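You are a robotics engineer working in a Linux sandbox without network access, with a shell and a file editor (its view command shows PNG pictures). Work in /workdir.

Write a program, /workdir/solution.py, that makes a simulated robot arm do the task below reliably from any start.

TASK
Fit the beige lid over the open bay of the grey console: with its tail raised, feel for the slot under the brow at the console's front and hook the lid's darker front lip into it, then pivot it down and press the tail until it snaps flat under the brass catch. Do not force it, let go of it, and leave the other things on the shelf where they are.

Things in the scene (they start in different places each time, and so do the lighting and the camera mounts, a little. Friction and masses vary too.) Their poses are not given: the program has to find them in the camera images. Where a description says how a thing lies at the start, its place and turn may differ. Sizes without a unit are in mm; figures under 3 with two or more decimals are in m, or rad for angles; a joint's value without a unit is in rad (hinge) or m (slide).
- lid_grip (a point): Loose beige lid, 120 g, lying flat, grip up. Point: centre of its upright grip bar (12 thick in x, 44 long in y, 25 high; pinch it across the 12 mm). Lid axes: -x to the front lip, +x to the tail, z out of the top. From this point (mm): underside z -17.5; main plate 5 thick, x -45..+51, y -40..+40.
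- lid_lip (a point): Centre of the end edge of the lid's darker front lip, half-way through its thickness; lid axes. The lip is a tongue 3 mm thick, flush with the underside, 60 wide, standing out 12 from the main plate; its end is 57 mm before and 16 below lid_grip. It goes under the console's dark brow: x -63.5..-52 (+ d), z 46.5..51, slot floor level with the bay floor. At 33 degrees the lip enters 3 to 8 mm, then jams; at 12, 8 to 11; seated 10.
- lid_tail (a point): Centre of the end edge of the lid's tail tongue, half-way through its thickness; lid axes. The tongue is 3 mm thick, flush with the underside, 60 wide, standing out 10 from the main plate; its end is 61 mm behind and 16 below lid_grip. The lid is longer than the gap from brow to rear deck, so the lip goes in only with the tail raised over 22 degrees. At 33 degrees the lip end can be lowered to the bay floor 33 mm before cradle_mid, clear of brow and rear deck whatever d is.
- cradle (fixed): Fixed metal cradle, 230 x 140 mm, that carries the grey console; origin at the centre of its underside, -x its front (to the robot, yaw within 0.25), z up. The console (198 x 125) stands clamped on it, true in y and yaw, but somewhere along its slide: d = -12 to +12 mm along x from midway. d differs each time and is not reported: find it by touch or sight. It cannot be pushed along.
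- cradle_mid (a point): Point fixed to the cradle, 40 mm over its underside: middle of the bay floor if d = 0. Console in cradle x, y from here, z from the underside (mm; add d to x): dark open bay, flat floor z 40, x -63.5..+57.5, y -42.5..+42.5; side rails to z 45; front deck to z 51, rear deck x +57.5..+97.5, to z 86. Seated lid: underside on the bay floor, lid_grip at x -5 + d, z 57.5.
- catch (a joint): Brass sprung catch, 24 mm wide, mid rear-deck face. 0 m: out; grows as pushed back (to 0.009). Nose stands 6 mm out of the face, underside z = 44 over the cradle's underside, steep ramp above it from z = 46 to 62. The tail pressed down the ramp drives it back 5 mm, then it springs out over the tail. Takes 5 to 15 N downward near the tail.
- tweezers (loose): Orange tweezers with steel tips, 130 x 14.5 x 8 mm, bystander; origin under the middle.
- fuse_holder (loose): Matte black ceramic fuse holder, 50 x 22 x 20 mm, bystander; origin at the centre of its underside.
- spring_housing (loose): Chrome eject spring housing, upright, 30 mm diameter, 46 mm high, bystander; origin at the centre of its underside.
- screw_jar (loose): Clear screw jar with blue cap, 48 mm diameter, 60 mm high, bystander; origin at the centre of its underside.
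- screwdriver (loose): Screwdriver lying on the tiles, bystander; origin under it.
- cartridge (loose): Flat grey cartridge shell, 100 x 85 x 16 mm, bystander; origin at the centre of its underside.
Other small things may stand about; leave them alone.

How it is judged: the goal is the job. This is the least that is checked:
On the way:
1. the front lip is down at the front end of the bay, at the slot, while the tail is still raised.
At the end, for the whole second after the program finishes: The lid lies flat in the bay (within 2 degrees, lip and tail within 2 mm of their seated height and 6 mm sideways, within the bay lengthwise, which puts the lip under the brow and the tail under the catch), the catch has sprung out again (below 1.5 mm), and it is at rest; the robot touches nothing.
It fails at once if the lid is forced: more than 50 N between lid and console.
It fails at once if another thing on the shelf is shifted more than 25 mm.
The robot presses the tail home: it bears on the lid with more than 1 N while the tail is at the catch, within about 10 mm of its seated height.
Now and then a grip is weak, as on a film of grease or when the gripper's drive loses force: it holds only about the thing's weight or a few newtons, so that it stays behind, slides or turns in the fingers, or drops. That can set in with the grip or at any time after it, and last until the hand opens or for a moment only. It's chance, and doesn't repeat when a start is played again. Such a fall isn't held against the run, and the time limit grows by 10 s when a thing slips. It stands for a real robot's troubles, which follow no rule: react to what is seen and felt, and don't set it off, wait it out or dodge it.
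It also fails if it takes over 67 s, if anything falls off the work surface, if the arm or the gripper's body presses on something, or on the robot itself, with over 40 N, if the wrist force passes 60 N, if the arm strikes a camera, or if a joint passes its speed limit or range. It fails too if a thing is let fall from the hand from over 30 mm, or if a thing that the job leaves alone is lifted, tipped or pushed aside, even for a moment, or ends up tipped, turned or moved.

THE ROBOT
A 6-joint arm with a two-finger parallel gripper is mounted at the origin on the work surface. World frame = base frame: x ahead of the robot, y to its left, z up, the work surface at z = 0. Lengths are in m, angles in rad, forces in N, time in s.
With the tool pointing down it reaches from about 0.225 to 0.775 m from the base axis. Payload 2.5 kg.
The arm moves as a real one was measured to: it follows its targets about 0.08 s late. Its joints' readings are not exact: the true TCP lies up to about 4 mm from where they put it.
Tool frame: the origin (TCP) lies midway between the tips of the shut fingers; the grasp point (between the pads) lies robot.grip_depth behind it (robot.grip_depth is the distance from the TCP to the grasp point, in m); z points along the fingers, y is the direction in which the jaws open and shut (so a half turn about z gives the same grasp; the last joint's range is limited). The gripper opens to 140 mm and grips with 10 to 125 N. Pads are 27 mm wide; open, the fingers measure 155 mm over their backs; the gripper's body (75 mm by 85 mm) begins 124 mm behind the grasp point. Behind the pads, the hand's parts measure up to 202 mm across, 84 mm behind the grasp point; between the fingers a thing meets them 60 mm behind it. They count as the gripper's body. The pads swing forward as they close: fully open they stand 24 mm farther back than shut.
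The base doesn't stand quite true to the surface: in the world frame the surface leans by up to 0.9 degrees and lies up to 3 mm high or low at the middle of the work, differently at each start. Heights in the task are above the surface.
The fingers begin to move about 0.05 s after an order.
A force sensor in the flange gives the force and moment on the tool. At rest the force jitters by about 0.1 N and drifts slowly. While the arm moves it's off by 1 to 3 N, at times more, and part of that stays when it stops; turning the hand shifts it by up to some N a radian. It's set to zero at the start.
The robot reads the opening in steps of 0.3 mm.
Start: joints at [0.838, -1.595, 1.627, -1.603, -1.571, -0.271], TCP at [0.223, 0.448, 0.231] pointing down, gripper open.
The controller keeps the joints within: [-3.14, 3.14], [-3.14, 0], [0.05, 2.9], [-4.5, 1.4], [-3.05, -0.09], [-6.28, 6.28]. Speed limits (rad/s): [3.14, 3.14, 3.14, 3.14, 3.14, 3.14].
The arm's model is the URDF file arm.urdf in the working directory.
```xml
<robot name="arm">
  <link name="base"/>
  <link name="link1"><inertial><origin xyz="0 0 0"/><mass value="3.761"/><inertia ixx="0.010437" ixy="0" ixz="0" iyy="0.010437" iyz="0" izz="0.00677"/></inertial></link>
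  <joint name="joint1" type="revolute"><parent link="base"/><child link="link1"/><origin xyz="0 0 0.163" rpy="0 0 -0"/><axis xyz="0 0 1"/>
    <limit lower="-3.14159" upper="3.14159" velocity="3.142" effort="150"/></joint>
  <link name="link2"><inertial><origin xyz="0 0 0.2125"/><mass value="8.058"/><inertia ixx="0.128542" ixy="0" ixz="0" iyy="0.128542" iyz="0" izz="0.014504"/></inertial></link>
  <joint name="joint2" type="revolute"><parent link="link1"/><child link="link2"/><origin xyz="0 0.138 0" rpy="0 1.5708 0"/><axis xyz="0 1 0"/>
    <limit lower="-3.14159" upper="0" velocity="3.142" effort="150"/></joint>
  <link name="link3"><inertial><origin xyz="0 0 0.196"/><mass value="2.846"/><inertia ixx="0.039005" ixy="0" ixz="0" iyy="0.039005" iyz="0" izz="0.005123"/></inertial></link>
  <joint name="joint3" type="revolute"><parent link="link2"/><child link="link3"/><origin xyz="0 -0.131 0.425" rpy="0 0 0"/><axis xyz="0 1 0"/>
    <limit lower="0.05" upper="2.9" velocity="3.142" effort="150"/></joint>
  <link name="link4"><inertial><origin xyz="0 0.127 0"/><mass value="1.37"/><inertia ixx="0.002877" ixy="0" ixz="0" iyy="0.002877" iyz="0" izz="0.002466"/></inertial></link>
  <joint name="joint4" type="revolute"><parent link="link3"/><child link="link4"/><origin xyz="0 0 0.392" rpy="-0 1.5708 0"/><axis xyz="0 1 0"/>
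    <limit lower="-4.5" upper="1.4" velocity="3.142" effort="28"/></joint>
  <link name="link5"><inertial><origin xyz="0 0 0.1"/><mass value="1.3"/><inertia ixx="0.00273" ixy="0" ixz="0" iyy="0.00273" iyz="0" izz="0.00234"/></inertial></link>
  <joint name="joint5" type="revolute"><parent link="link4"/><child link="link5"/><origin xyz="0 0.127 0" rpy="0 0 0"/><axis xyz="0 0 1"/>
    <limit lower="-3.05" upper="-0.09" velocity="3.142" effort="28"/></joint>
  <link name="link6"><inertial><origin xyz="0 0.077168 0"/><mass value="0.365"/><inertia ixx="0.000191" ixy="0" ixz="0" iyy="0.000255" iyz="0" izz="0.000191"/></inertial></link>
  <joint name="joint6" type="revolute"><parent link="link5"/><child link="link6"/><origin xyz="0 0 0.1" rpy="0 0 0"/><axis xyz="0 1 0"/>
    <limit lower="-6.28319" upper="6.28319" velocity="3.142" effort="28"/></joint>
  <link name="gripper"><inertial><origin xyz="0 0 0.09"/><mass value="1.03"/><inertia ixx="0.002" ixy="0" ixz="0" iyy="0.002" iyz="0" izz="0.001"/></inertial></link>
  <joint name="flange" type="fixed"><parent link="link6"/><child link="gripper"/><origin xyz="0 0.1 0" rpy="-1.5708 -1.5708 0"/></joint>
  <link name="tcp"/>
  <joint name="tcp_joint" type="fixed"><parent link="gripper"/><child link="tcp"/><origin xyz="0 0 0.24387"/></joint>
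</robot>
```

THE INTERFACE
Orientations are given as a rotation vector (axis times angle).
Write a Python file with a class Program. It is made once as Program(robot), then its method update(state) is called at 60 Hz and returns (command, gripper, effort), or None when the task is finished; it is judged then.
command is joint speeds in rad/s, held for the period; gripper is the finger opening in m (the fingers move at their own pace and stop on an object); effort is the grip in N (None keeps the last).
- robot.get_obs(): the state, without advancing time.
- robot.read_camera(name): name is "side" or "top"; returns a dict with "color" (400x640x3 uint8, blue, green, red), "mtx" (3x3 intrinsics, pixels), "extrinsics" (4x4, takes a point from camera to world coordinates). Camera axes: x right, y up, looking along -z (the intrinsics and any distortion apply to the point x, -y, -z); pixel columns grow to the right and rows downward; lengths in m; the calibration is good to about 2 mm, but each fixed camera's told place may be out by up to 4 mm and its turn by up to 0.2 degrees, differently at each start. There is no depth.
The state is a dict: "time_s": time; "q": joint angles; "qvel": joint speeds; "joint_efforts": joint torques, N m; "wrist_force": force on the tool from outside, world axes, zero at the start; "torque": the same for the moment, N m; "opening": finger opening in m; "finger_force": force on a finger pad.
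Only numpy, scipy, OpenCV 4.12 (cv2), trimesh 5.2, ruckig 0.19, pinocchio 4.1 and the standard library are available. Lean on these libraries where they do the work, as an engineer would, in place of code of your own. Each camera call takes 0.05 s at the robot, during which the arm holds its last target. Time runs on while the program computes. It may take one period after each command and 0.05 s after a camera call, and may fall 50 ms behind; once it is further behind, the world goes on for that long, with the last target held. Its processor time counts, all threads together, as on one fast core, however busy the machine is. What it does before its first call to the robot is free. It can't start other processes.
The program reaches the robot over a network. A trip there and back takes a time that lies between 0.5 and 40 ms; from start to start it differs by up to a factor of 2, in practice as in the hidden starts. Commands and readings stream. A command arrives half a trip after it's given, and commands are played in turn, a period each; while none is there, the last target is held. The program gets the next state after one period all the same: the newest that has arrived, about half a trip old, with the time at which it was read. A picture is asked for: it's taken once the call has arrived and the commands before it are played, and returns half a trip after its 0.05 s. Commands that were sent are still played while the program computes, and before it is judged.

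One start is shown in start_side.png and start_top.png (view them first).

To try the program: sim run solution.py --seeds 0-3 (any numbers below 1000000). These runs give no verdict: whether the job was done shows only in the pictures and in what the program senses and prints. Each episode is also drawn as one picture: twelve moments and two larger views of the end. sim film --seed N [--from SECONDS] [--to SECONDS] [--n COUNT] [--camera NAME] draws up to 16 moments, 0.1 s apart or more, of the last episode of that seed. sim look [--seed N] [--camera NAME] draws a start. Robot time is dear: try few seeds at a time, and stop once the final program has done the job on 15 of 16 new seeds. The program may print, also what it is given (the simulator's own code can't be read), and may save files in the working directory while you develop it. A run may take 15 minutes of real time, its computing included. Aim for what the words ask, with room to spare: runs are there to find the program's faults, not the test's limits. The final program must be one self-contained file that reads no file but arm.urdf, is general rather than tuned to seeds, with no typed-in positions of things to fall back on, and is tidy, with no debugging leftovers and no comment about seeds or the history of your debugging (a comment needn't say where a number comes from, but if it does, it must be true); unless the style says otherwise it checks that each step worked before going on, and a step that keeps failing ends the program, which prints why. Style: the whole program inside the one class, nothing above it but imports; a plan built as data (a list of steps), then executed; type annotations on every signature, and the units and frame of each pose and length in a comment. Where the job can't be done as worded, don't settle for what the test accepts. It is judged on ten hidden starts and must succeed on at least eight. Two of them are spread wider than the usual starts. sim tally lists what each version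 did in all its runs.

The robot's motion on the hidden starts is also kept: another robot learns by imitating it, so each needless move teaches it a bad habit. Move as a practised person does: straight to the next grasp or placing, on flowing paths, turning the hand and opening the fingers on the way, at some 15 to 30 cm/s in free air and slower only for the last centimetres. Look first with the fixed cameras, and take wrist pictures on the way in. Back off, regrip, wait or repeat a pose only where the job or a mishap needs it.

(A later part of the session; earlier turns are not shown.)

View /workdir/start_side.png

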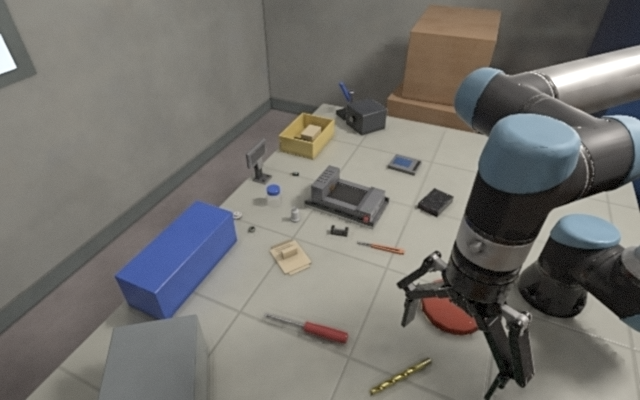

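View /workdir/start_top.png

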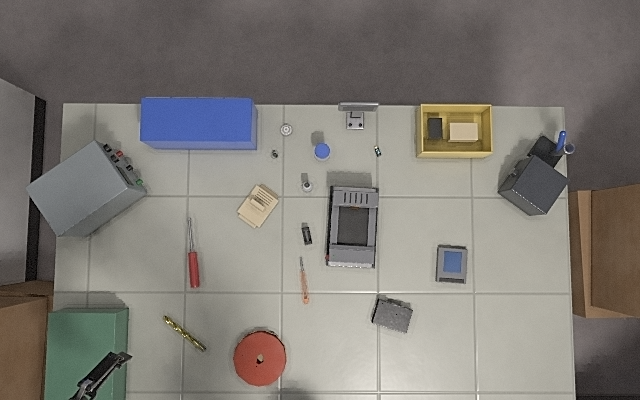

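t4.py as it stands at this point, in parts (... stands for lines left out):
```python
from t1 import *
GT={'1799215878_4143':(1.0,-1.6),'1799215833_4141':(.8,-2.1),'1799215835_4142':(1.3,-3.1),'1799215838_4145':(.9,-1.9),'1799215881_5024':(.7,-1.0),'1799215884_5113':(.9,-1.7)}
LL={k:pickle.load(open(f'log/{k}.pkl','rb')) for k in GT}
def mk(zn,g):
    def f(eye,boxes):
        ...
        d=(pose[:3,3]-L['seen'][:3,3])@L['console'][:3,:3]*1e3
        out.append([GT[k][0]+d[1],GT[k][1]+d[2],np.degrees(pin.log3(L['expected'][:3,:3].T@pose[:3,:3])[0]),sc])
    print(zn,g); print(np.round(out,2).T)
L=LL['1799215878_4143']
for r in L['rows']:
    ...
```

```bash
cd /workdir; cat > t12.py <<'E'
from t1 import *
import copy
rng=np.random.default_rng(1); F=Program._fit; sc=[]
def g(*a,**k): r=F(p,*a,**k); sc.append((round(r[2],2),r[0][:3,3].round(3).tolist(),r[1].round(1).ravel().tolist())); return r
p._fit=g
for k in range(40):
    e=copy.deepcopy(D[29])
    for n in('top','side'):
        u=rng.normal(size=3); e[n]['extrinsics'][:3,3]+=u/np.linalg.norm(u)*.006
    vs=[p._view(e[n],np.zeros(2)) for n in('top','side')]; sc.clear(); C,sh=p._find_console(vs)
    px=np.r_[[p._project(v,C[:3,3])+s for v,s in zip(vs,sh)]].ravel()
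    if k==0: ref=px
    if len(sc)>2 or np.abs(px-ref).max()>1: print(k,(px-ref).round(1),sc[1::2])
del p._fit
GT={'1799215878_4143':(1.0,-1.6),'1799215833_4141':(.8,-2.1),'1799215835_4142':(1.3,-3.1),'1799215838_4145':(.9,-1.9),'1799215881_5024':(.7,-1.0),'1799215884_5113':(.9,-1.7)}
for k in GT:
    L=pickle.load(open(f'log/{k}.pkl','rb')); C,shf=p._find_console([p._view(s[2],np.zeros(2)) for s in L['shots'][:2]])
    vs=[p._view(s[2],q) for s,q in zip([s for s in L['shots'] if s[1]=='_sight'][:2],shf)]
    pose,s=p._fit_held_lid(vs,L['expected'])
    d=((pose[:3,3]-C[:3,3])-(L['seen'][:3,3]-L['console'][:3,3]))@C[:3,:3]*1e3
    print(np.round([d[0],GT[k][0]+d[1],GT[k][1]+d[2],s],2))
E
python3 t12.py; sed -n 1,420p solution.py
```

```bash
cd /workdir; sed -n '421,$p' solution.py; awk 'length>120' solution.py | wc -l
```

```text
1 [-0. -0. -0.  0.] [(np.float64(0.14), [0.651, -0.083, 0.033], [2.8, 0.3, -1.8, 4.4]), (np.float64(0.63), [0.612, -0.177, 0.038], [0.9, 1.8, -2.4, 0.8]), (np.float64(0.81), [0.61, -0.155, 0.043], [-0.5, 1.4, -1.1, -1.7])]
16 [-0.  -0.2 -0.   0. ] [(np.float64(0.18), [0.613, -0.097, 0.033], [2.2, -0.7, -0.0, 4.3]), (np.float64(0.6), [0.623, -0.157, 0.042], [-0.5, 0.9, -0.3, -1.7]), (np.float64(0.61), [0.613, -0.18, 0.038], [0.8, 1.1, -1.7, 0.9]), (np.float64(0.61), [0.613, -0.18, 0.038], [0.8, 1.2, -1.7, 0.9]), (np.float64(0.81), [0.611, -0.158, 0.042], [-0.7, 0.8, -0.4, -1.6])]
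19 [-0.  -0.2 -0.1  0. ] [(np.float64(0.17), [0.653, -0.088, 0.032], [2.7, 0.0, -1.4, 4.9]), (np.float64(0.6), [0.623, -0.157, 0.042], [-0.4, 0.7, -0.2, -1.6]), (np.float64(0.62), [0.614, -0.18, 0.038], [0.8, 1.0, -1.6, 1.1]), (np.float64(0.81), [0.611, -0.158, 0.042], [-0.6, 0.7, -0.3, -1.4])]
21 [-0.  -0.1 -0.   0. ] [(np.float64(0.13), [0.647, -0.085, 0.033], [2.6, -0.2, -1.1, 4.7]), (np.float64(0.32), [0.648, -0.155, 0.042], [-0.8, -0.8, 1.3, -1.2]), (np.float64(0.6), [0.618, -0.156, 0.042], [-0.7, 0.6, -0.1, -1.5]), (np.float64(0.81), [0.606, -0.156, 0.042], [-0.7, 0.5, -0.1, -1.5])]
31 [-0.  -0.2 -0.   0. ] [(np.float64(0.12), [0.643, -0.088, 0.034], [2.2, -0.7, -0.4, 4.2]), (np.float64(0.61), [0.621, -0.157, 0.042], [-0.4, 1.1, -0.5, -1.7]), (np.float64(0.61), [0.612, -0.18, 0.038], [0.8, 1.3, -1.9, 0.9]), (np.float64(0.61), [0.612, -0.18, 0.038], [0.8, 1.4, -1.9, 0.9]), (np.float64(0.81), [0.609, -0.158, 0.042], [-0.6, 1.0, -0.6, -1.7])]
34 [-0.  -0.1 -0.1 -0. ] [(np.float64(0.61), [0.613, -0.179, 0.037], [1.4, 1.9, -2.7, 1.7]), (np.float64(0.8), [0.611, -0.157, 0.041], [-0.0, 1.5, -1.5, -0.8])]
[-0.61  0.62 -0.59  0.97]
[-0.24  0.33 -0.64  0.78]
[ 0.01  0.86 -1.99  0.8 ]
[-0.93  0.53 -0.49  0.94]
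[-0.13  0.16 -0.08  0.96]
[-0.44  0.79  0.06  0.88]
from collections import Counter
from itertools import product
from typing import Any, Callable, Generator, Iterator, Optional, Sequence

import cv2
import numpy as np
import pinocchio as pin
import ruckig


class Program:
    """Hooks the lid's lip under the console's brow, pivots the lid down and presses its tail home.

    Units are m, rad, s and N unless a comment says otherwise. A pose is a 4x4 matrix that takes
    points from its frame to the world (base) frame. The frames are:
      lid:     origin at lid_grip, x to the tail, z out of the top;
      console: origin in the middle of the bay floor (cradle_mid moved by d), x to the rear deck, z up.
    """

    Motion = Generator[tuple, None, None]  # yields one (joint speeds, opening, effort) per period

    class StepFailed(Exception):
        """A step's check did not hold; the message says why."""

    class LidLost(StepFailed):
        """The fingers have shut on nothing."""

    class GripWeak(StepFailed):
        """The bar is between the fingers, but they hardly press on it."""

    class LidAskew(StepFailed):
        """The lid is held, but not as it was gripped."""

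    PERIOD = 1 / 60  # s
    TRIES = 4  # failures of one step that end the program
    JOINT_SPEED = 2.6  # rad/s, cap on every command

    # Solids that can hide an edge, rows of (x0, x1, y0, y1, z0, z1) in m.
    CONSOLE_BOXES = np.array([[-100.5, -52, -62.5, 62.5, -30, 11], [57.5, 97.5, -62.5, 62.5, -30, 46],
                              [-52, 57.5, 42.5, 62.5, -30, 5], [-52, 57.5, -62.5, -42.5, -30, 5]]) / 1000  # console frame
    BAR_BOXES = np.array([[-8, 8, -25, 25, -12.5, 15]]) / 1000  # lid frame, with a margin
    HAND_BOXES = np.array([[-18, 18, -15, 15, -12, 55], [-40, 40, -19, 19, 55, 85],
                           [-66, 66, -20, 20, 85, 140], [-45, 45, -42, 42, 130, 400]]) / 1000  # lid frame, holding it
    SEARCH_AREA = (0.25, 0.90, -0.55, 0.55)  # m, world x0, x1, y0, y1: the surface in front of the robot

    FLOOR_HEIGHT = 0.040  # m, bay floor over the work surface
    GRIP_HEIGHT = 0.0175  # m, lid_grip over the lid's underside
    PLATE_TOP = -0.0125  # m, lid z
    LIP = np.array([-0.057, 0.0, -0.0175])  # m, lid frame: lower edge of the lip's end
    TAIL = np.array([0.061, 0.0, -0.0175])  # m, lid frame: lower edge of the tail's end
    SEAT = np.array([-0.005, 0.0, 0.0175])  # m, console frame: lid_grip of the seated lid
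    LIP_PLAY = 0.013  # m, sideways travel of a centred lip until it feels the rail
    BROW = -0.052  # m, console x of the brow's free edge
    TILT = np.radians(33)  # rad, tail raised for hooking
    HOOKED_TILT = np.radians(19)  # rad, a lid in the bay lies flatter than this only with its lip in the slot
    RAMP_TILT = np.radians(12)  # rad, below this the tail is at the catch's ramp
    PRESS_TILT = np.radians(-1.5)  # rad, a little past flat so that the load goes to the tail
    HOVER = np.array([-0.034, 0.0, 0.022])  # m, console frame: the lip while the held lid is looked at
    LANDING = -0.043  # m, console x at which the lip meets the floor
    LIP_FEED = 0.0055  # m that the lip can go further into the slot between TILT and RAMP_TILT
    SEATED_WITHIN = 0.0013  # m, the pressed tail's height over the floor that the lip felt
    PUSH_SPOT = 0.028  # m, console x at which shut fingers fit between bar and rear deck
    CARRY_HEIGHT = 0.150  # m, world z of lid_grip that keeps the tilted lid over the rear deck

    OPENING = 0.044  # m, fingers round the bar
    TIP_GAP = 0.0024  # m, between the fingertips and the plate while the bar is held
    BAR_READING = (0.006, 0.017)  # m, range of the opening read with the bar pinched
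    GRIP_FORCE = 60.0  # N
    EASING = 0.002  # m of extra opening that lets the lid swivel between the pads
    TOUCH_FORCE = 4.0  # N, counts as contact
    PRESS_FORCE = 20.0  # N, more than the stiffest catch takes
    FORCE_LIMIT = 32.0  # N, a step is broken off beyond this
    GIVE = 0.0004  # m/s per N with which the hand yields to a force error

    def __init__(self, robot: Any) -> None:
        cv2.setNumThreads(1)
        self.robot = robot
        self.model = pin.buildModelFromUrdf("arm.urdf")
        self.data = self.model.createData()
        self.tcp_frame = self.model.getFrameId("tcp")
        self.state = robot.get_obs()
        self.joints = np.array(self.state["q"], float)  # rad, the joint target that the commands add up to
        self.speeds = np.zeros(6)  # rad/s, last command
        self.opening = float(self.state["opening"])  # m, commanded
        self.zero = np.zeros(3)  # N, world axes: the force reading that counts as no contact
        self.console: Optional[np.ndarray] = None  # pose, as the cameras see it
        self.shifts = np.zeros((2, 2))  # pixels, per camera: makes the two agree on the console
        self.offset = np.zeros(3)  # m, world axes: where the arm's readings put a point, less where the cameras do
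        self.bay = np.eye(4)  # console pose as the arm's readings put it
        self.lid = np.eye(4)  # pose of the loose lid, as the cameras see it
        self.free_spot: Optional[np.ndarray] = None  # lid pose at the start: a clear place to put it down
        self.hand = np.eye(4)  # TCP pose in the lid frame while the lid is held
        self.lip = np.zeros(3)  # m, console frame: commanded place of the held lid's lip
        self.tilt = 0.0  # rad, commanded rise of its tail
        self.centred = False  # whether the middle of the bay has been found by touch
        self.floor = 0.0  # m, console z at which the lip felt the bay floor

        self.fitting = [self._hook, self._pivot, self._press, self._let_go, self._inspect]
        self.placing = [self._carry, self._sight, self._land, *self.fitting]
        self.whole_job = [self._look, self._reach, self._grasp, *self.placing]
        self.pushing = [self._push_tail, self._let_go, self._inspect]  # for a lid that lies hooked in the bay
        self.plan = list(self.whole_job)  # the steps still to do
        self.commands = self._execute()

    def update(self, state: dict) -> Optional[tuple]:
        self.state = state
        return next(self.commands, None)

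    # ---------------------------------------------------------------- plan

    def _execute(self) -> Motion:
        """Runs the plan step by step. A failed step replaces the rest of the plan by a recovery."""
        failures: Counter = Counter()
        while self.plan:
            step = self.plan.pop(0)
            name = step.__name__.strip("_")
            try:
                yield from step()
            except self.StepFailed as failure:
                failures[name] += 1
                print(f"{self.state['time_s']:.1f} s: step '{name}' failed: {failure}")
                yield from self._brake()
                if failures[name] >= self.TRIES:
                    print(f"Giving up: step '{name}' keeps failing.")
                    return
                self.plan = self._recovery(step, failure)
        print("The lid is seated.")

    def _recovery(self, step: Callable, failure: Exception) -> list:
        """The steps that finish the job after a failure."""
        afresh = [self._stand_clear, *self.whole_job]
        pick_again = [self._look_below, *self.whole_job[1:]]
        at_bay = step in (self._sight, self._land, self._centre, self._hook, self._pivot, self._press)
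        if self.free_spot is None:
            return list(self.whole_job)
        if isinstance(failure, self.LidLost):
            return pick_again if step == self._carry else afresh
        if isinstance(failure, self.GripWeak) and at_bay:
            return [self._lay_in, self._let_go, self._look_in_bay, *self.pushing]
        if isinstance(failure, self.GripWeak):
            return [self._loosen, self._grasp, *self.placing]
        if isinstance(failure, self.LidAskew) or step == self._carry:
            return [self._put_down, self._let_go, *pick_again]
        if at_bay:
            return [self._back_out, self._sight, self._land, self._centre, *self.fitting]
        return afresh

    def _require(self, holds: bool, otherwise: str) -> None:
        if not holds:
            raise self.StepFailed(otherwise)

    def _require_gentle(self) -> None:
        self._require(np.linalg.norm(self._force()) < self.FORCE_LIMIT, "the hand meets too much resistance")

    def _require_held(self) -> None:
        if self.state["opening"] < self.BAR_READING[0]:
            raise self.LidLost("the bar is not between the fingers")
        self._require_gentle()

    def _require_firm(self) -> None:
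        self._require_held()
        if self.state["finger_force"] < 0.25 * self.GRIP_FORCE:
            raise self.GripWeak("the fingers have lost their force")

    # ---------------------------------------------------------------- steps

    def _look(self) -> Motion:
        """Finds the console and the lid. A lid that has fallen into its slot only needs pressing home."""
        yield from self._hold(self.PERIOD)
        views = self._take_views()
        if self.console is None:
            self.console, self.shifts = self._find_console(views)
            views = [{**view, "shift": shift} for view, shift in zip(views, self.shifts)]
        self.lid = self._find_lid(views)
        if self.free_spot is None:
            self.free_spot = self.lid
        self._require(self.lid[2, 2] > 0.7, "the lid stands too steeply to be gripped")
        if self._is_hooked():
            self.plan = list(self.pushing)

    def _reach(self) -> Motion:
        """Flies to the bar with the fingers either side of it, and goes on until their tips feel the plate."""
        lid = self._moved(self.lid, self.offset)
        self.hand = self._handier_grip(lid, self._turn(lid, self.console))
        self.hand[2, 3] = self.PLATE_TOP
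        goal, up = lid @ self.hand, lid[:3, 2]
        self.opening = self.OPENING
        margin = 0.010 if self.lid is self.free_spot else 0.032  # a dropped lid is less surely placed: creep past its bar
        yield from self._approach(goal, up, margin)
        yield from self._feel(-up, margin + 0.022, 0.02)
        height = up @ (self._tcp(self.state["q"])[:3, 3] - goal[:3, 3])
        self._require(height < 0.014, "a fingertip has met something above the plate")
        self.offset = self.offset + height * up
        self.hand[2, 3] = self.PLATE_TOP + self.TIP_GAP

    def _grasp(self) -> Motion:
        """Eases the fingertips off the plate and pinches the bar, giving way if the lid cannot slide to the middle."""
        lid = self._moved(self.lid, self.offset)
        yield from self._glide(lid @ self.hand, 0.1)
        for _ in range(round(3.0 / self.PERIOD)):
            push = (self.state["wrist_force"] - self.zero) @ lid[:3, 0]
            if abs(push) > 6.0:
                lid = self._moved(lid, np.sign(push) * 0.008 * self.PERIOD * lid[:3, 0])
            else:
                self.opening = max(0.0, self.opening - 0.1 * self.PERIOD)
            yield self._command(lid @ self.hand)
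            if self.opening == 0:
                break
        yield from self._hold(0.12)
        self._require(self.state["opening"] < self.BAR_READING[1], "the fingers do not close on the bar")
        self._require_firm()
        self.bay = self._moved(self.console, self.offset)
        if self._lip_in_bay():
            self.plan[0] = self._back_out

    def _carry(self) -> Motion:
        """Lifts the lid and brings it over the bay, turning it and raising its tail on the way."""
        self.lip, self.tilt = self.HOVER.copy(), self.TILT
        start, goal = self._tcp(self.joints), self._hand_at(self.lip, self.tilt)
        height = max(self.CARRY_HEIGHT + self.hand[2, 3], start[2, 3] + 0.07)
        for command in self._travel([[*start[:2, 3], height], [*goal[:2, 3], height]], goal, (0.15, 0.92)):
            yield command
            self._require_held()
            if self._tcp(self.joints)[2, 3] < start[2, 3] + 0.008:
                self._require_firm()

    def _sight(self) -> Motion:
        """Sees the held lid against the console, which cancels the errors of cameras, arm and grip alike."""
        yield from self._hold(0.12)
        views = self._take_views()
        self._require_held()
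        held = self._tcp(self.joints) @ np.linalg.inv(self.hand)
        expected = self._moved(held, -self.offset)
        seen, score = self._fit_held_lid(views, expected)
        slip = np.linalg.inv(expected) @ seen
        if score < 0.4 or slip[2, 3] < -0.012 or abs(slip[2, 1]) > 0.09:
            raise self.LidAskew("the lid has slid or turned in the fingers")
        if slip[2, 3] < -0.004:  # more than arm and cameras differ by: the bar has slid towards the fingertips
            self.hand[2, 3] -= slip[2, 3]
            held = self._tcp(self.joints) @ np.linalg.inv(self.hand)
        self.bay = self._moved(self.console, held[:3, 3] - seen[:3, 3])
        self.lip, self.centred = self._lip_at(self.joints), False
        self._require_firm()

    def _land(self) -> Motion:
        """Lowers the lip onto the bay floor, just short of the brow."""
        up = self.bay[:3, 2]
        goal = self._hand_at([self.LANDING, 0, 0.004], self.tilt)
        self.zero = np.array(self.state["wrist_force"])
        yield from self._checked(self._travel([goal[:3, 3] + 0.008 * up], goal, end_speed=0.013), self._require_firm)
        yield from self._checked(self._feel(-up, 0.011, 0.013), self._require_firm)
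        self.lip = self._lip_at(self.state["q"])
        self.floor = self.lip[2]
        yield from self._glide(self._hand_at(self.lip, self.tilt), 0.07)

    def _hook(self) -> Motion:
        """Slides the lip along the floor until it jams in the slot under the brow."""
        while self._force()[0] < 6.5:
            self._require_firm()
            self._require(self.lip[0] > self.BROW - 0.014, "the slot was not felt")
            self.lip += self.PERIOD * np.array([-0.014, 0, self.GIVE * (self._force()[2] - 2.5)])
            yield self._command(self._hand_at(self.lip, self.tilt))
        self.lip[0] = self._lip_at(self.state["q"])[0]
        yield from self._glide(self._hand_at(self.lip, self.tilt), 0.07)
        self._require(self.lip[0] < self.BROW - 0.001, "the lip stopped short of the slot")

    def _pivot(self) -> Motion:
        """Turns the lid down about its lip, feeding the lip on into the slot, and drives the tail down the ramp."""
        for share in self._ease(np.linspace(0, 1, round(2.2 / self.PERIOD))):
            tilt = self.TILT + share * (self.PRESS_TILT - self.TILT)
            force = self._force()
            bearing = 4.0 if tilt > self.RAMP_TILT else np.clip(force[2], 4.0, 12.0)
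            error = force - [3.0, np.clip(force[1], -3.0, 3.0), bearing]
            self.lip += self.PERIOD * self.GIVE * np.array([2, 1, 1]) * error
            if tilt > self.RAMP_TILT:
                self.lip[0] -= self.LIP_FEED * (self.tilt - tilt) / (self.TILT - self.RAMP_TILT)
            self.tilt = tilt
            yield self._command(self._hand_at(self.lip, self.tilt))
            self._require_firm()
            if tilt > 0.6 * self.RAMP_TILT and not self.centred:
                self._require(force[2] < 13.0, "the lid is riding on a side rail")

    def _press(self) -> Motion:
        """Presses the tail to the floor, then eases the grip under the load so that the lid beds down flat."""
        yield from self._checked(self._bear_down(0.15), self._require_firm)
        lid = np.linalg.inv(self.bay) @ self._tcp(self.state["q"]) @ np.linalg.inv(self.hand)
        height = self._apply(lid, self.TAIL)[2] - self.floor
        if height < self.SEATED_WITHIN:
            self.opening = self.state["opening"] + self.EASING
            yield from self._bear_down(0.3)
        yield from self._unload()
        self._require(height < self.SEATED_WITHIN, f"the tail stands {1000 * height:.1f} mm above the floor")

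    def _let_go(self) -> Motion:
        """Opens the fingers and draws them back off the lid."""
        if self.state["opening"] > self.BAR_READING[0]:
            self.opening = self.OPENING
            yield from self._hold(0.1)
        start = self._tcp(self.joints)
        yield from self._travel([], self._moved(start, -0.06 * start[:3, 2]))

    def _inspect(self) -> Motion:
        """Checks in the pictures that the lid has stayed down, flat in the bay."""
        yield from self._hold(self.PERIOD)
        seated = self._moved(self.console, self.console[:3, :3] @ self.SEAT)
        seen, score = self._fit_seated_lid(self._take_views(), seated)
        error = np.linalg.inv(seated) @ seen
        self._require(score > 0.3 and abs(error[2, 3]) < 0.004 and abs(error[2, 0]) < 0.07, "the lid is not seen flat in the bay")

    # ---------------------------------------------------------------- recovery steps

    def _loosen(self) -> Motion:
        """Sinks back to where the lid was gripped and opens the fingers, ready to grip again."""
        self.opening = self.OPENING
        yield from self._glide(self._moved(self.lid, self.offset) @ self.hand, 0.35)

    def _look_below(self) -> Motion:
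        """Finds a lid that is still about where it was gripped, by the side camera, which sees under the hand."""
        self.opening = self.OPENING
        yield from self._hold(0.15)
        side = self._take_views()[1]
        edges = self._lid_edges(self._eye_in(side, self.lid), self.BAR_BOXES)
        seen, _, score = self._fit([side], "yellow", [edges], self.lid, [0.01, 0.01, 0, 0, 0, 0.2], 0.0, (5, 3, 1.5))
        change = np.linalg.inv(self.lid) @ seen
        self._require(score > 0.6 and np.linalg.norm(change[:3, 3]) < 0.015 and abs(change[1, 0]) < 0.25, "the lid has moved")
        self.lid = seen

    def _stand_clear(self) -> Motion:
        """Lets go and draws the hand up and towards the base, out of both cameras' sight of the work."""
        self.opening = self.OPENING
        yield from self._hold(0.15)
        start = self._tcp(self.joints)
        heading = np.arctan2(start[1, 3], start[0, 3])
        goal = self._pose([0.30 * np.cos(heading), 0.30 * np.sin(heading), 0.24], [np.pi, 0, 0])
        goal[:3, :3] = pin.exp3(np.array([0, 0, self._turn(goal, start)])) @ goal[:3, :3]
        yield from self._travel([start[:3, 3] - np.clip(0.2 - start[2, 3], 0.01, 0.13) * start[:3, 2]], goal, (0.2, 1.0))
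        yield from self._hold(0.1)

    def _put_down(self) -> Motion:
        """Sets a badly held lid down where it lay at the start, to grip it anew."""
        self.lid = self.free_spot
        goal, up = self._moved(self.lid, self.offset) @ self.hand, self.lid[:3, 2]
        yield from self._checked(self._approach(goal, up, 0.028), self._require_held)
        yield from self._checked(self._feel(-up, 0.04, 0.02), self._require_held)

    def _lay_in(self) -> Motion:
        """Guides a weakly held lid into the slot and down onto the catch's ramp, where it can be let go."""
        self.lip = self._lip_at(self.joints)
        stations = [(self.LANDING, self.TILT, 0.6), (self.BROW - 0.003, self.TILT, 0.5),
                    (self.BROW - 0.004 - self.LIP_FEED, 0.8 * self.RAMP_TILT, 1.5)]  # lip x (m), tilt (rad), time (s)
        for x, tilt, duration in stations:
            if self.lip[0] > x + 0.001 or self.tilt > tilt:
                steering = self._steer([min(x, self.lip[0]), 0, 0.0005], min(tilt, self.tilt), duration)
                yield from self._checked(steering, self._require_held)

    def _look_in_bay(self) -> Motion:
        """Checks from where the hand is that the lid lies hooked."""
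        yield from self._hold(0.1)
        self.lid, score = self._fit_slotted_lid(self._take_views())
        self._require(score > 0.5 and self._is_hooked(), "the lid is not seen hooked in the bay")

    def _back_out(self) -> Motion:
        """Raises the tail, drawing the lip out of the slot as it goes, and lifts the lid clear of the bay."""
        lid = self._tcp(self.joints) @ np.linalg.inv(self.hand)
        hinge, back = self._moved(lid, lid[:3, :3] @ self.LIP), self.bay[:3, 0]
        rise = max(self.TILT - np.arcsin(lid[2, 0]), 0.0)
        hand = self._moved(self.hand, -self.LIP)
        for share in self._ease(np.linspace(0, 1, round(3.0 * rise / self.PERIOD))):
            force = self.state["wrist_force"] - self.zero
            hinge = self._moved(hinge, self.PERIOD * self.GIVE * (force - np.clip(force, -3.0, 3.0)))
            yield self._command(self._moved(hinge, 0.016 * share * rise * back) @ self._pose([0, 0, 0], [0, -share * rise, 0]) @ hand)
            self._require_held()
        clear = self._tcp(self.joints)[:3, 3] + (self.HOVER[0] - self._lip_at(self.joints)[0]) * back + [0, 0, 0.002]
        self.lip, self.tilt = self.HOVER.copy(), self.TILT
        yield from self._checked(self._travel([clear], self._hand_at(self.lip, self.tilt), (0.5, 1.0)), self._require_held)

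    def _centre(self) -> Motion:
        """Finds the middle of the bay by touching a side rail with the edge of the lip."""
        yield from self._glide(self._hand_at(self.lip + [0, 0.004, 0.002], self.tilt), 0.3)
        yield from self._checked(self._feel(self.bay[:3, 1], 0.018, 0.012), self._require_firm)
        self.bay = self._moved(self.bay, (self._lip_at(self.state["q"])[1] - self.LIP_PLAY) * self.bay[:3, 1])
        self.lip[1], self.centred = 0.0, True
        yield from self._glide(self._hand_at(self.lip, self.tilt), 0.6)

    def _push_tail(self) -> Motion:
        """Presses a hooked lid home with the shut fingertips on the plate between the bar and the tail."""
        self.bay = self._moved(self.console, self.offset)
        plate = self._apply(np.linalg.inv(self.console) @ self.lid, [self.PUSH_SPOT - self.SEAT[0], 0, self.PLATE_TOP])
        goal = self.bay @ self._moved(self._handier_grip(self.bay, 0.0), [self.PUSH_SPOT, 0, plate[2]])
        self.opening = 0.0
        yield from self._approach(goal, self.bay[:3, 2], 0.010)
        yield from self._feel(-self.bay[:3, 2], 0.035, 0.018)
        yield from self._bear_down(0.4)
        yield from self._unload()

    def _lip_in_bay(self) -> bool:
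        """Whether the loose lid lies the right way round, with its lip on the bay floor near the slot."""
        lid = np.linalg.inv(self.console) @ self.lid
        from_slot = np.abs(self._apply(lid, self.LIP) - [self.BROW, 0, 0])
        return bool(lid[0, 0] > 0.7 and np.all(from_slot < [0.02, 0.02, 0.006]))

    def _is_hooked(self) -> bool:
        """Whether the loose lid lies between the rails with its lip under the brow."""
        lid = np.linalg.inv(self.console) @ self.lid
        between_rails = abs(lid[1, 3]) < 0.0035 and abs(lid[2, 1]) < 0.04
        return bool(self._lip_in_bay() and between_rails and lid[2, 0] < np.sin(self.HOOKED_TILT))

    def _handier_grip(self, frame: np.ndarray, later_turn: float) -> np.ndarray:
        """Of the two downward TCP orientations in a frame with the jaws along its x, the one that is less of a turn.

        One that would wind the last joint too far, with a `later_turn` (rad, about the vertical) added, is passed over.
        """
        grips = [self._pose([0, 0, 0], np.pi * np.array([1, side, 0]) / np.sqrt(2)) for side in (1, -1)]
        turns = np.array([self._turn(self._tcp(self.joints), frame @ grip) for grip in grips])
        return grips[np.argmin(np.abs(turns) + 10 * (np.abs(self.joints[5] - turns - later_turn) > 4.5))]

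    # ---------------------------------------------------------------- motion

    @staticmethod
    def _pose(position: Sequence[float], rotvec: Sequence[float]) -> np.ndarray:
```

```text
        pose = np.eye(4)
        pose[:3, :3] = pin.exp3(np.array(rotvec, float))
        pose[:3, 3] = position
        return pose

    @staticmethod
    def _moved(pose: np.ndarray, offset: Sequence[float]) -> np.ndarray:
        """The pose shifted by an offset (m) along the axes it is given in."""
        moved = pose.copy()
        moved[:3, 3] += offset
        return moved

    @staticmethod
    def _apply(pose: np.ndarray, points: np.ndarray) -> np.ndarray:
        return np.asarray(points) @ pose[:3, :3].T + pose[:3, 3]

    @staticmethod
    def _ease(share: np.ndarray) -> np.ndarray:
        share = np.clip(share, 0, 1)
        return share * share * (3 - 2 * share)

    @staticmethod
    def _turn(start: np.ndarray, goal: np.ndarray) -> float:
        """Shortest turn (rad) about the vertical from one pose to the other."""
        change = goal[:3, :3] @ start[:3, :3].T
        return float(np.arctan2(change[1, 0] - change[0, 1], change[0, 0] + change[1, 1]))

    def _tcp(self, joints: np.ndarray) -> np.ndarray:
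        pin.framesForwardKinematics(self.model, self.data, np.array(joints, float))
        return self.data.oMf[self.tcp_frame].homogeneous.copy()

    def _hand_at(self, lip: Sequence[float], tilt: float) -> np.ndarray:
        """TCP pose that puts the lip at a point (m, console frame) with the tail raised by tilt (rad)."""
        return self.bay @ self._pose(lip, [0, -tilt, 0]) @ self._moved(self.hand, -self.LIP)

    def _lip_at(self, joints: np.ndarray) -> np.ndarray:
        """The held lid's lip (m, console frame) at these joint angles."""
        return self._apply(np.linalg.inv(self.bay) @ self._tcp(joints) @ np.linalg.inv(self.hand), self.LIP)

    def _force(self) -> np.ndarray:
        """Contact force on the tool (N, console axes)."""
        return (self.state["wrist_force"] - self.zero) @ self.bay[:3, :3]

    def _command(self, goal: np.ndarray) -> tuple:
        """The command that takes the joint target to a nearby TCP pose in one period."""
        joints = self.joints.copy()
        for _ in range(3):
            pose = self._tcp(joints)
            error = np.r_[goal[:3, 3] - pose[:3, 3], pin.log3(goal[:3, :3] @ pose[:3, :3].T)]
            jacobian = pin.computeFrameJacobian(self.model, self.data, joints, self.tcp_frame, pin.LOCAL_WORLD_ALIGNED)
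            joints += np.linalg.solve(jacobian.T @ jacobian + 1e-5 * np.eye(6), jacobian.T @ error)
        joints = np.clip(joints, self.model.lowerPositionLimit + 0.03, self.model.upperPositionLimit - 0.03)
        speeds = (joints - self.joints) / self.PERIOD
        speeds /= max(1.0, np.abs(speeds).max() / self.JOINT_SPEED)
        return self._send(speeds)

    def _send(self, speeds: np.ndarray) -> tuple:
        """The command for these joint speeds (rad/s), booked to the joint target."""
        self.speeds = speeds
        self.joints = self.joints + speeds * self.PERIOD
        return speeds, self.opening, self.GRIP_FORCE

    @staticmethod
    def _checked(motion: Motion, check: Callable[[], None]) -> Motion:
        """A motion with a check after every period."""
        for command in motion:
            yield command
            check()

    def _brake(self) -> Motion:
        """Brings the arm to rest from whatever it was doing, or takes the load off if it is pressing hard."""
        if np.linalg.norm(self._force()) > self.PRESS_FORCE:
            yield from self._glide(self._tcp(self.state["q"]), 0.07)
            yield from self._hold(self.PERIOD)
        speeds = self.speeds
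        for share in np.linspace(1, 0, int(np.abs(speeds).max() / (6.0 * self.PERIOD)) + 2)[1:]:
            yield self._send(share * speeds)

    def _hold(self, duration: float) -> Motion:
        for _ in range(round(duration / self.PERIOD)):
            yield self._send(np.zeros(6))

    def _glide(self, goal: np.ndarray, duration: float) -> Motion:
        """A short move to a TCP pose."""
        start = self._tcp(self.joints)
        change = np.linalg.inv(start) @ goal
        for share in self._ease(np.linspace(0, 1, round(duration / self.PERIOD) + 1)[1:]):
            yield self._command(start @ self._pose(share * change[:3, 3], share * pin.log3(change[:3, :3])))

    def _steer(self, lip: Sequence[float], tilt: float, duration: float) -> Motion:
        """A short move of the held lid's lip to a point (m, console frame) and of its tail to a tilt (rad)."""
        first_lip, first_tilt = self.lip, self.tilt
        for share in self._ease(np.linspace(0, 1, round(duration / self.PERIOD) + 1)[1:]):
            self.lip, self.tilt = first_lip + share * (lip - first_lip), first_tilt + share * (tilt - first_tilt)
            yield self._command(self._hand_at(self.lip, self.tilt))

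    @staticmethod
    def _rounded(corners: np.ndarray) -> np.ndarray:
        """Points (m) along a polyline whose corners are rounded off."""
        share = np.linspace(0, 1, 60)[:, None]
        pieces = [corners[:1]]
        for before, corner, after in zip(corners, corners[1:], corners[2:]):
            entry, leave = (corner + (end - corner) * min(0.5, 0.08 / (np.linalg.norm(end - corner) + 1e-9))
                            for end in (before, after))
            pieces.append((1 - share) ** 2 * entry + 2 * share * (1 - share) * corner + share ** 2 * leave)
        return np.vstack(pieces + [corners[-1:]])

    def _travel(self, via: list, goal: np.ndarray, turning: tuple = (0.0, 1.0), end_speed: float = 0.0) -> Motion:
        """One flowing move past the via points (m, world) to a TCP pose, reached at end_speed (m/s).

        The hand turns between the two shares of the path given in `turning`.
        """
        start = self._tcp(self.joints)
        path = self._rounded(np.array([start[:3, 3], *via, goal[:3, 3]]))
        run = np.r_[0, np.cumsum(np.linalg.norm(np.diff(path, axis=0), axis=1))]  # m along the path
        turn = self._turn(start, goal)
        lean = pin.log3((pin.exp3(np.array([0, 0, turn])) @ start[:3, :3]).T @ goal[:3, :3])
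        request, profile = ruckig.InputParameter(1), ruckig.Trajectory(1)
        request.target_position, request.target_velocity = [run[-1]], [end_speed]
        turn_limit = 1.2 * run[-1] * (turning[1] - turning[0]) / (np.hypot(turn, np.linalg.norm(lean)) + 1e-6)
        request.max_velocity = [float(np.clip(turn_limit, 0.03, 0.29))]
        request.max_acceleration, request.max_jerk = [0.7], [4.0]
        ruckig.Ruckig(1).calculate(request, profile)
        for time in np.linspace(0, profile.duration, int(profile.duration / self.PERIOD) + 2)[1:]:
            along = profile.at_time(time)[0][0]
            share = self._ease((along / run[-1] - turning[0]) / (turning[1] - turning[0]))
            pose = self._pose([np.interp(along, run, axis) for axis in path.T], [0, 0, share * turn])
            pose[:3, :3] = pose[:3, :3] @ start[:3, :3] @ pin.exp3(share * lean)
            yield self._command(pose)

    def _approach(self, goal: np.ndarray, up: np.ndarray, margin: float) -> Motion:
        """Travels over the things in the way and comes down along `up` (world) to `margin` (m) short of a TCP pose."""
        start = self._tcp(self.joints)[:3, 3]
        via = [goal[:3, 3] + 0.13 * up]
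        if np.linalg.norm(np.cross(start - goal[:3, 3], up)) < 0.06:
            via = [goal[:3, 3] + up * max(margin + 0.005, up @ (start - goal[:3, 3]))]
        elif start[2] < via[0][2]:
            via.insert(0, [*start[:2], via[0][2]])
        self.zero = np.array(self.state["wrist_force"])
        yield from self._checked(self._travel(via, self._moved(goal, margin * up), (0.0, 0.85), 0.02), self._require_gentle)

    def _feel(self, direction: np.ndarray, reach: float, speed: float) -> Motion:
        """Creeps along a world direction at `speed` (m/s) until it touches something, for at most `reach` (m)."""
        start = self._tcp(self.joints)
        self.zero = np.array(self.state["wrist_force"])
        for along in np.arange(0, reach, speed * self.PERIOD) + speed * self.PERIOD:
            yield self._command(self._moved(start, along * direction))
            if (self.zero - self.state["wrist_force"]) @ direction > self.TOUCH_FORCE:
                return
        raise self.StepFailed("nothing was felt where a surface should be")

    def _bear_down(self, dwell: float) -> Motion:
        """Presses towards the bay floor until the pressing force has been kept up for `dwell` (s)."""
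        pose = self._tcp(self.joints)
        for _ in range(round(4.0 / self.PERIOD)):
            shortfall = self.PRESS_FORCE + 1.0 - self._force()[2]
            pose = self._moved(pose, -self.PERIOD * 1.3 * self.GIVE * shortfall * self.bay[:3, 2])
            yield self._command(pose)
            self._require_gentle()
            dwell -= self.PERIOD * (shortfall < 4.0)
            if dwell <= 0:
                return
        raise self.StepFailed("the lid keeps giving way")

    def _unload(self) -> Motion:
        """Takes the load off by moving the target to just above where the hand really is."""
        yield from self._glide(self._moved(self._tcp(self.state["q"]), [0, 0, 0.0007]), 0.12)

    # ---------------------------------------------------------------- vision

    def _take_views(self) -> list:
        shots = [self.robot.read_camera(name) for name in ("top", "side")]
        return [self._view(shot, shift) for shot, shift in zip(shots, self.shifts)]

    def _view(self, shot: dict, shift: np.ndarray) -> dict:
        """A picture's projection and its channels, scaled so that the tiles are white with brightness 1."""
        matrix = shot["mtx"] @ np.diag([1.0, -1.0, -1.0]) @ np.linalg.inv(shot["extrinsics"])[:3]
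        view = {"matrix": matrix, "eye": shot["extrinsics"][:3, 3], "shift": shift}
        image = shot["color"].astype(np.float32)
        colours = self._plan_view(view, image, 0.0, 0.02).reshape(-1, 3)
        white = np.median(colours[colours.sum(axis=1) >= np.median(colours.sum(axis=1))], axis=0)
        mix = np.array([[0.114, 0.587, 0.299], [-1.0, 0.5, 0.5], [0.0, -1.0, 1.0]])
        light, yellow, red = cv2.split(cv2.transform(image, mix / (mix[0] @ white)))
        tint = mix @ white / (mix[0] @ white)
        soft = cv2.GaussianBlur(light, (0, 0), 1.4)  # the cameras give colour less sharply than brightness
        view.update(light=light, yellow=cv2.GaussianBlur(yellow, (0, 0), 0.7) - tint[1] * soft, red=red - tint[2] * soft)
        return view

    @staticmethod
    def _project(view: dict, points: np.ndarray) -> np.ndarray:
        """World points (m) to pixels."""
        rays = points @ view["matrix"][:, :3].T + view["matrix"][:, 3]
        return rays[..., :2] / rays[..., 2:] + view["shift"]

    @staticmethod
    def _rays(view: dict, pixels: np.ndarray) -> np.ndarray:
        """Directions (world) in which these pixels look."""
        return np.c_[pixels - view["shift"], np.ones(len(pixels))] @ np.linalg.inv(view["matrix"][:, :3]).T

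    @staticmethod
    def _sample(image: np.ndarray, pixels: np.ndarray) -> np.ndarray:
        return cv2.remap(image, pixels.astype(np.float32), None, cv2.INTER_LINEAR, borderMode=cv2.BORDER_REPLICATE)

    def _plan_view(self, view: dict, image: np.ndarray, height: float, cell: float) -> np.ndarray:
        """The search area at a world height (m), in square cells (m): columns along x, rows along y."""
        x0, x1, y0, y1 = self.SEARCH_AREA
        x, y = np.meshgrid(np.arange(x0, x1, cell), np.arange(y0, y1, cell))
        return self._sample(image, self._project(view, np.dstack([x, y, np.full_like(x, height)])))

    def _eye_in(self, view: dict, pose: np.ndarray) -> np.ndarray:
        """The camera's place (m) in a thing's frame."""
        return self._apply(np.linalg.inv(pose), view["eye"])

    @staticmethod
    def _hidden(points: np.ndarray, eye: np.ndarray, boxes: np.ndarray) -> np.ndarray:
        """Which points have a box between them and the eye (m, all in one frame)."""
        rays = eye - points
        rays = rays / np.linalg.norm(rays, axis=1, keepdims=True) + 1e-9
        ends = (boxes.reshape(-1, 1, 3, 2) - points[None, :, :, None]) / rays[None, :, :, None]
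        return (ends.max(axis=3).min(axis=2) > np.maximum(ends.min(axis=3).max(axis=2), 0.0) + 0.001).any(axis=0)

    def _edge_points(self, edges: list, eye: np.ndarray, boxes: np.ndarray) -> np.ndarray:
        """Samples edges given as (start in mm, end in mm, direction of the brighter side).

        Each row holds a visible point, one a little along its edge and one on the brighter side (m).
        """
        rows = []
        for start, end, bright in edges:
            start, end = np.array(start) / 1000, np.array(end) / 1000
            length = np.linalg.norm(end - start)
            points = np.linspace(start, end, max(2, int(length / 0.004)))
            rows.append(points[:, None] + 0.001 * np.array([np.zeros(3), (end - start) / length, bright]))
        rows = np.concatenate(rows)
        return rows[~self._hidden(rows[:, 0], eye, boxes)]

    def _console_edges(self, eye: np.ndarray, overhead: bool) -> np.ndarray:
        """Brightness edges seen from the eye (m, console frame): the bay, and the vents or else the far outline."""
        edges = [((x, -38, 11), (x, 38, 11), (-1, 0, 0)) for x in (-52, -63.5)]
        for side in (-1, 1):
            z = 2.5 if side * eye[1] < 0.0425 else 5
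            edges.append(((-46, side * 42.5, z), (50, side * 42.5, z), (0, side, 0)))
            z = 0 if eye[0] < 0.0575 else 46
            edges.append(((57.5, side * 17, z), (57.5, side * 38, z), (1, 0, z == 0)))
            if overhead:
                edges += [((69, y + side * 2, 46), (87, y + side * 2, 46), (0, side, 0)) for y in range(-30, 31, 15)]
            elif side * eye[1] < 0:
                edges += [((x0, side * 62.5, z), (x1, side * 62.5, z), (0, side, 0))
                          for x0, x1, z in ((-96, -56, 11), (-40, 50, 5), (61, 94, 46))]
        return self._edge_points(edges, eye, self.CONSOLE_BOXES)

    def _lid_edges(self, eye: np.ndarray, boxes: np.ndarray) -> np.ndarray:
        """The lid's outline seen from the eye (m, lid frame): the lower edge of the sides that face it."""
        edges = []
        for side, end in ((-1, -57.5), (1, 61.5)):  # mm; a bright thing looks half a millimetre larger
            z = -17.5 if side * eye[1] > 0.04 else -12.5
            edges.append(((-39, side * 40.5, z), (45, side * 40.5, z), (0, -side, 0)))
            z = -17.5 if side * eye[0] > 0.06 else -14.5
            edges.append(((end, -24, z), (end, 24, z), (-side, 0, 0)))
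        return self._edge_points(edges, eye, boxes)

    def _edge_pixels(self, view: dict, points: np.ndarray) -> tuple:
        """(pixels, unit normals towards the brighter side) of edge points given in the world (m)."""
        pixels = self._project(view, points)
        normals = (pixels[:, 1] - pixels[:, 0])[:, ::-1] * [1, -1]
        normals /= np.linalg.norm(normals, axis=1, keepdims=True)
        return pixels[:, 0], normals * np.sign(np.sum(normals * (pixels[:, 2] - pixels[:, 0]), axis=1))[:, None]

    def _best_shift(self, view: dict, channel: str, points: np.ndarray) -> np.ndarray:
        """The shift (pixels) that lays a whole set of world edge points on the picture's edges best."""
        pixels, normals = self._edge_pixels(view, points)
        shifts = np.array(list(product(np.arange(-7.5, 7.6, 0.75), repeat=2)))
        bright, dark = (self._sample(view[channel], shifts[:, None] + pixels + side * normals) for side in (0.8, -0.8))
        return shifts[np.sqrt(np.maximum(bright - dark, 0)).sum(axis=1).argmax()]

    def _match_edges(self, view: dict, channel: str, points: np.ndarray, shift: np.ndarray, reach: float) -> tuple:
        """Searches `reach` pixels across each shifted world edge point: (found?, edge normals, pixels of the edge)."""
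        pixels, normals = self._edge_pixels(view, points)
        pixels = pixels + shift
        steps = np.arange(-reach - 1, reach + 1.01, 0.25)
        profile = self._sample(view[channel], pixels[:, None] + steps[None, :, None] * normals[:, None])
        slope = cv2.GaussianBlur(np.gradient(profile, 0.25, axis=1), (9, 1), 2.0)
        before, middle, after = slope[:, 3:-5], slope[:, 4:-4], slope[:, 5:-3]
        peaks = (middle >= before) & (middle >= after) & (middle > {"light": 0.03, "yellow": 0.007}[channel])
        best = (peaks * middle * np.exp(-(steps[4:-4] / reach) ** 2)).argmax(axis=1)
        found, before, middle, after = (values[np.arange(len(best)), best] for values in (peaks, before, middle, after))
        offset = steps[4:-4][best] + 0.125 * (before - after) / np.minimum(before - 2 * middle + after, -1e-9)
        return found, normals[found], pixels[found] + offset[found, None] * normals[found]

    def _fit(self, views: list, channel: str, edges: list, guess: np.ndarray, spread: Sequence[float],
             slack: float, reaches: Sequence[float], search: bool = False) -> tuple:
        """Fits a thing's edges to the views: (pose, extra shift of each picture in pixels, share of edge matched).

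        `spread` is how far the guess may be out (m and rad, own frame), `slack` how far each picture may be (pixels).
        There is one round for each of the `reaches` (pixels); with `search`, the first starts from the best shift.
        """
        scale = np.array([*spread] + [slack] * 2 * len(views))
        estimate = np.zeros(len(scale))  # in units of scale

        def unpack(scaled: np.ndarray) -> tuple:
            values = scaled * scale
            return guess @ self._pose(values[:3], values[3:6]), values[6:].reshape(-1, 2)

        def misses(scaled: np.ndarray) -> np.ndarray:
            pose, shifts = unpack(scaled)
            return np.concatenate([
                np.sum((self._project(view, self._apply(pose, points[found, 0])) + shift - pixels) * normals, axis=1)
                for view, points, shift, (found, normals, pixels) in zip(views, edges, shifts, matches)])

        for number, reach in enumerate(reaches):
            pose, shifts = unpack(estimate)
            placed = [self._apply(pose, points) for points in edges]
            if search and number == 0:
                shifts = [self._best_shift(view, channel, points) for view, points in zip(views, placed)]
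            matches = [self._match_edges(view, channel, points, shift, reach)
                       for view, points, shift in zip(views, placed, shifts)]
            miss = misses(estimate)
            jacobian = np.column_stack([(misses(estimate + step) - miss) / 1e-3 for step in 1e-3 * np.eye(len(scale))])
            miss_at_guess = miss - jacobian @ estimate
            for outlier in (30.0, 3.0, 1.0, 0.3, 0.3, 0.3):  # share of the reach at which a miss counts half
                weighted = jacobian.T / (1 + ((miss_at_guess + jacobian @ estimate) / (outlier * reach)) ** 2)
                estimate = np.linalg.solve(weighted @ jacobian + np.eye(len(scale)), -weighted @ miss_at_guess)
        return *unpack(estimate), np.sum(np.abs(misses(estimate)) < 0.6) / sum(map(len, edges))

    def _console_guesses(self, views: list) -> list:
        """Rough console poses, likeliest first. Glare can hide the dark bay from one camera, so both vote."""
        cell = 0.005  # m
        top, side = (self._plan_view(view, np.log(cv2.blur(view["light"], (2, 2)) + 0.1), self.FLOOR_HEIGHT + 0.005, cell)
                     for view in views)
        u, v = np.meshgrid(np.arange(-24, 25) * cell, np.arange(-19, 20) * cell)
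        yaws = np.linspace(-0.45, 0.45, 11)
        contrasts = []  # high where a dark bay lies in a grey body on lighter tiles
        for yaw in yaws:
            x, y = np.abs(np.cos(yaw) * u + np.sin(yaw) * v), np.abs(np.cos(yaw) * v - np.sin(yaw) * u)
            out = np.maximum(x - 0.055, y - 0.0425)  # m outside the bay's opening
            zones = ((-0.012 < out) & (out < 0), (0 < out) & (out < 0.015), (0.034 < out) & (x < 0.08) & (y < 0.095))
            bay, rim, tiles = (np.float32(zone / zone.sum()) for zone in zones)
            inner = cv2.matchTemplate(top + side, rim - bay, cv2.TM_CCORR)
            contrasts.append(inner * np.clip(cv2.matchTemplate(top, tiles - rim, cv2.TM_CCORR), 0, 0.12))
        contrasts = np.array(contrasts)
        guesses = []
        for _ in range(10):
            layer, row, column = np.unravel_index(contrasts.argmax(), contrasts.shape)
            contrasts[:, max(row - 2, 0):row + 3, max(column - 2, 0):column + 3] = 0
            centre = np.array(self.SEARCH_AREA[::2]) + cell * np.array([column + 24, row + 19]) - [0.003, 0]
            guesses.append(self._pose([*centre, self.FLOOR_HEIGHT], [0, 0, yaws[layer]]))
        return guesses

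    def _find_console(self, views: list) -> tuple:
        """Console pose, and the shift of each picture (pixels) that makes the two cameras agree on it."""
        best, best_score = (), 0.0
        spread = [0.02, 0.02, 0.003, 0.002, 0.002, 0.2]
        for pose in self._console_guesses(views):
            for reaches in ((2.5, 2), (2, 1.5, 1.5)):
                edges = [self._console_edges(self._eye_in(view, pose), view is views[0]) for view in views]
                level = self._pose([*pose[:2, 3], self.FLOOR_HEIGHT], [0, 0, self._turn(np.eye(4), pose)])
                pose, shifts, score = self._fit(views, "light", edges, level, spread, 1.2, reaches, search=True)
            if score > best_score and np.abs(shifts).max() < 4.0:
                best, best_score = (pose, shifts), score
            if best_score > 0.76:
                break
        self._require(best_score > 0.5, "the console is not seen")
        return best

    @staticmethod
    def _beige_patches(view: dict, least: float) -> list:
        """Pixels (column, row) of each patch that is of the lid's size, its colour and at `least` this yellow."""
        yellow = view["yellow"]
        beige = np.uint8((yellow > least) & (yellow < 0.25) & (np.abs(view["red"] - 0.5 * yellow) < 0.055))
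        disc = cv2.getStructuringElement(cv2.MORPH_ELLIPSE, (7, 7))
        _, labels, stats, _ = cv2.connectedComponentsWithStats(cv2.morphologyEx(beige, cv2.MORPH_OPEN, disc))
        patches = []
        for label in np.flatnonzero((stats[:, 4] > 120) & (stats[:, 4] < 2600)):
            inside = labels == label
            around = cv2.dilate(np.uint8(inside), disc) > inside
            if np.median(yellow[around]) < np.median(yellow[inside]):
                patches.append(np.argwhere(inside)[:, ::-1])
        return sorted(patches, key=len, reverse=True)

    def _level_lid(self, view: dict, patch: np.ndarray, height: float) -> np.ndarray:
        """Pose, either way round, of a level lid whose plate covers a patch of pixels at this world height (m)."""
        rays = self._rays(view, patch)
        points = view["eye"] + rays * (height - view["eye"][2]) / rays[:, 2:]
        along = np.linalg.eigh(np.cov(points[:, :2].T))[1][:, 1]
        return self._pose(points.mean(axis=0) - [0, 0, self.PLATE_TOP], [0, 0, np.arctan2(along[1], along[0])])

    def _lid_guesses(self, top: dict, side: dict) -> Iterator[tuple]:
        """Rough lid poses, each with how far its tilt may be out (rad): flat on the surface first, then askew."""
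        for least, view in product((0.06, 0.03), (top, side)):
            for patch in self._beige_patches(view, least):
                yield self._level_lid(view, patch, self.GRIP_HEIGHT + self.PLATE_TOP), 0.002
        for patch, other in product(self._beige_patches(top, 0.06), self._beige_patches(side, 0.05)):
            rays = np.column_stack([self._rays(top, patch).mean(axis=0), -self._rays(side, other).mean(axis=0)])
            ranges, gap = np.linalg.lstsq(rays, side["eye"] - top["eye"], rcond=None)[:2]
            height = top["eye"][2] + ranges[0] * rays[2, 0]  # m, where the two cameras' lines of sight meet
            if np.sqrt(gap[0]) < 0.02 and -0.01 < height < 0.12:
                level = self._level_lid(top, patch, height)
                for yaw, roll, pitch in product((0, np.pi / 2), (0, 0.35, -0.35), (0, 0.35, -0.35)):
                    yield level @ self._pose([0, 0, 0], [0, 0, yaw]) @ self._pose([0, 0, 0], [roll, pitch, 0]), 0.2

    def _find_lid(self, views: list) -> np.ndarray:
        """Pose of the loose lid: flat on the surface, or where it has dropped, which may be into the slot."""
        slotted, slotted_score = self._fit_slotted_lid(views)
        if slotted_score > 0.8:
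            return slotted
        best, best_score = np.eye(4), 0.0
        for guess, freedom in self._lid_guesses(*views):
            edges = [self._lid_edges(self._eye_in(view, guess), self.BAR_BOXES) for view in views]
            spread = [0.02, 0.02, 0.005, freedom, freedom, 0.3]
            pose, _, score = self._fit(views, "yellow", edges, guess, spread, 0.5, (6, 3, 1.5))
            if score > best_score + 0.03:
                best, best_score = pose, score
            if score > 0.8:
                break
        if slotted_score > max(best_score - 0.15, 0.55):
            return slotted
        self._require(best_score > 0.55, "the lid is not seen")
        reverse = best @ self._pose([self.LIP[0] + self.TAIL[0], 0, 0], [0, 0, np.pi])
        return best if self._lip_likeness(views, best) > self._lip_likeness(views, reverse) else reverse

    def _fit_slotted_lid(self, views: list) -> tuple:
        """(pose, share of its outline matched) of a lid in the bay whose lip is hidden under the brow."""
        best = (np.eye(4), 0.0)
        middle = self._apply(self.console, [[[0.025, 0, 0.01]]])
        if all(self._sample(view["yellow"], self._project(view, middle))[0, 0] < 0.05 for view in views):
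            return best
        outline = [((-41, side * 40.5, -13.5), (46, side * 40.5, -13.5), (0, -side, 0)) for side in (-1, 1)]
        outline += [((-45, -36, -12.5), (-45, 36, -12.5), (1, 0, 0)), ((61, -26, -14.5), (61, 26, -14.5), (-1, 0, 0))]
        for tilt in (0.05, 0.2, 0.35):
            guess = self.console @ self._pose([self.BROW - 0.009, 0, 0], [0, -tilt, 0]) @ self._pose(-self.LIP, [0, 0, 0])
            edges = [self._edge_points(outline, self._eye_in(view, guess), self.BAR_BOXES) for view in views]
            pose, _, score = self._fit(views, "light", edges, guess, [0.002, 0.01, 0.003, 0.05, 0.1, 0.1], 0.0, (4, 3, 1.5))
            if score > best[1] and self._apply(np.linalg.inv(self.console) @ pose, self.LIP)[0] < self.BROW:
                best = (pose, score)
        return best

    def _lip_likeness(self, views: list, lid: np.ndarray) -> float:
        """How much this pose's front end looks like the lip's: a darker tongue, and ribs on the plate behind it."""
        across = np.linspace(-0.022, 0.022, 12)
        points = np.array([[[x, y, -0.013] for y in across] for x in (-0.052, *np.arange(-0.040, -0.021, 0.003))])
        likeness = 0.0
        for view in views:
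            shade = np.log(np.maximum(self._sample(view["light"], self._project(view, self._apply(lid, points))), 0.01))
            likeness += np.percentile(shade[1:], 85) - np.median(shade[0]) + 2 * np.median(np.abs(np.diff(shade[1:], axis=0)))
        return float(likeness)

    def _fit_held_lid(self, views: list, expected: np.ndarray) -> tuple:
        """(pose, share of its outline matched) of the lid in the hand, starting from where the arm puts it."""
        edges = [self._lid_edges(self._eye_in(view, expected), self.HAND_BOXES) for view in views]
        rough = self._fit(views, "yellow", edges, expected, [0.01, 0.01, 0.01, 0.02, 0, 0], 0.0, (6, 4))[0]
        pose, _, score = self._fit(views, "light", edges, rough, [0.005, 0.005, 0.005, 0.05, 0.004, 0.004], 0.0, (3, 2, 1.5))
        return pose, score

    def _fit_seated_lid(self, views: list, seated: np.ndarray) -> tuple:
        """(pose, share of its outline matched) of the lid in the bay, from the long edges of its plate's top."""
        outline = [((-41, side * 40.5, -12.5), (45, side * 40.5, -12.5), (0, -side, 0)) for side in (-1, 1)]
        edges = [self._edge_points(outline, self._eye_in(view, seated), self.BAR_BOXES) for view in views]
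        rough = self._fit(views, "yellow", edges, seated, [0, 0.001, 0.005, 0, 0.1, 0], 0.0, (4, 3))[0]
        pose, _, score = self._fit(views, "light", edges, rough, [0, 0.001, 0.005, 0.01, 0.1, 0.005], 0.0, (2, 1.5))
        return pose, score
14
```

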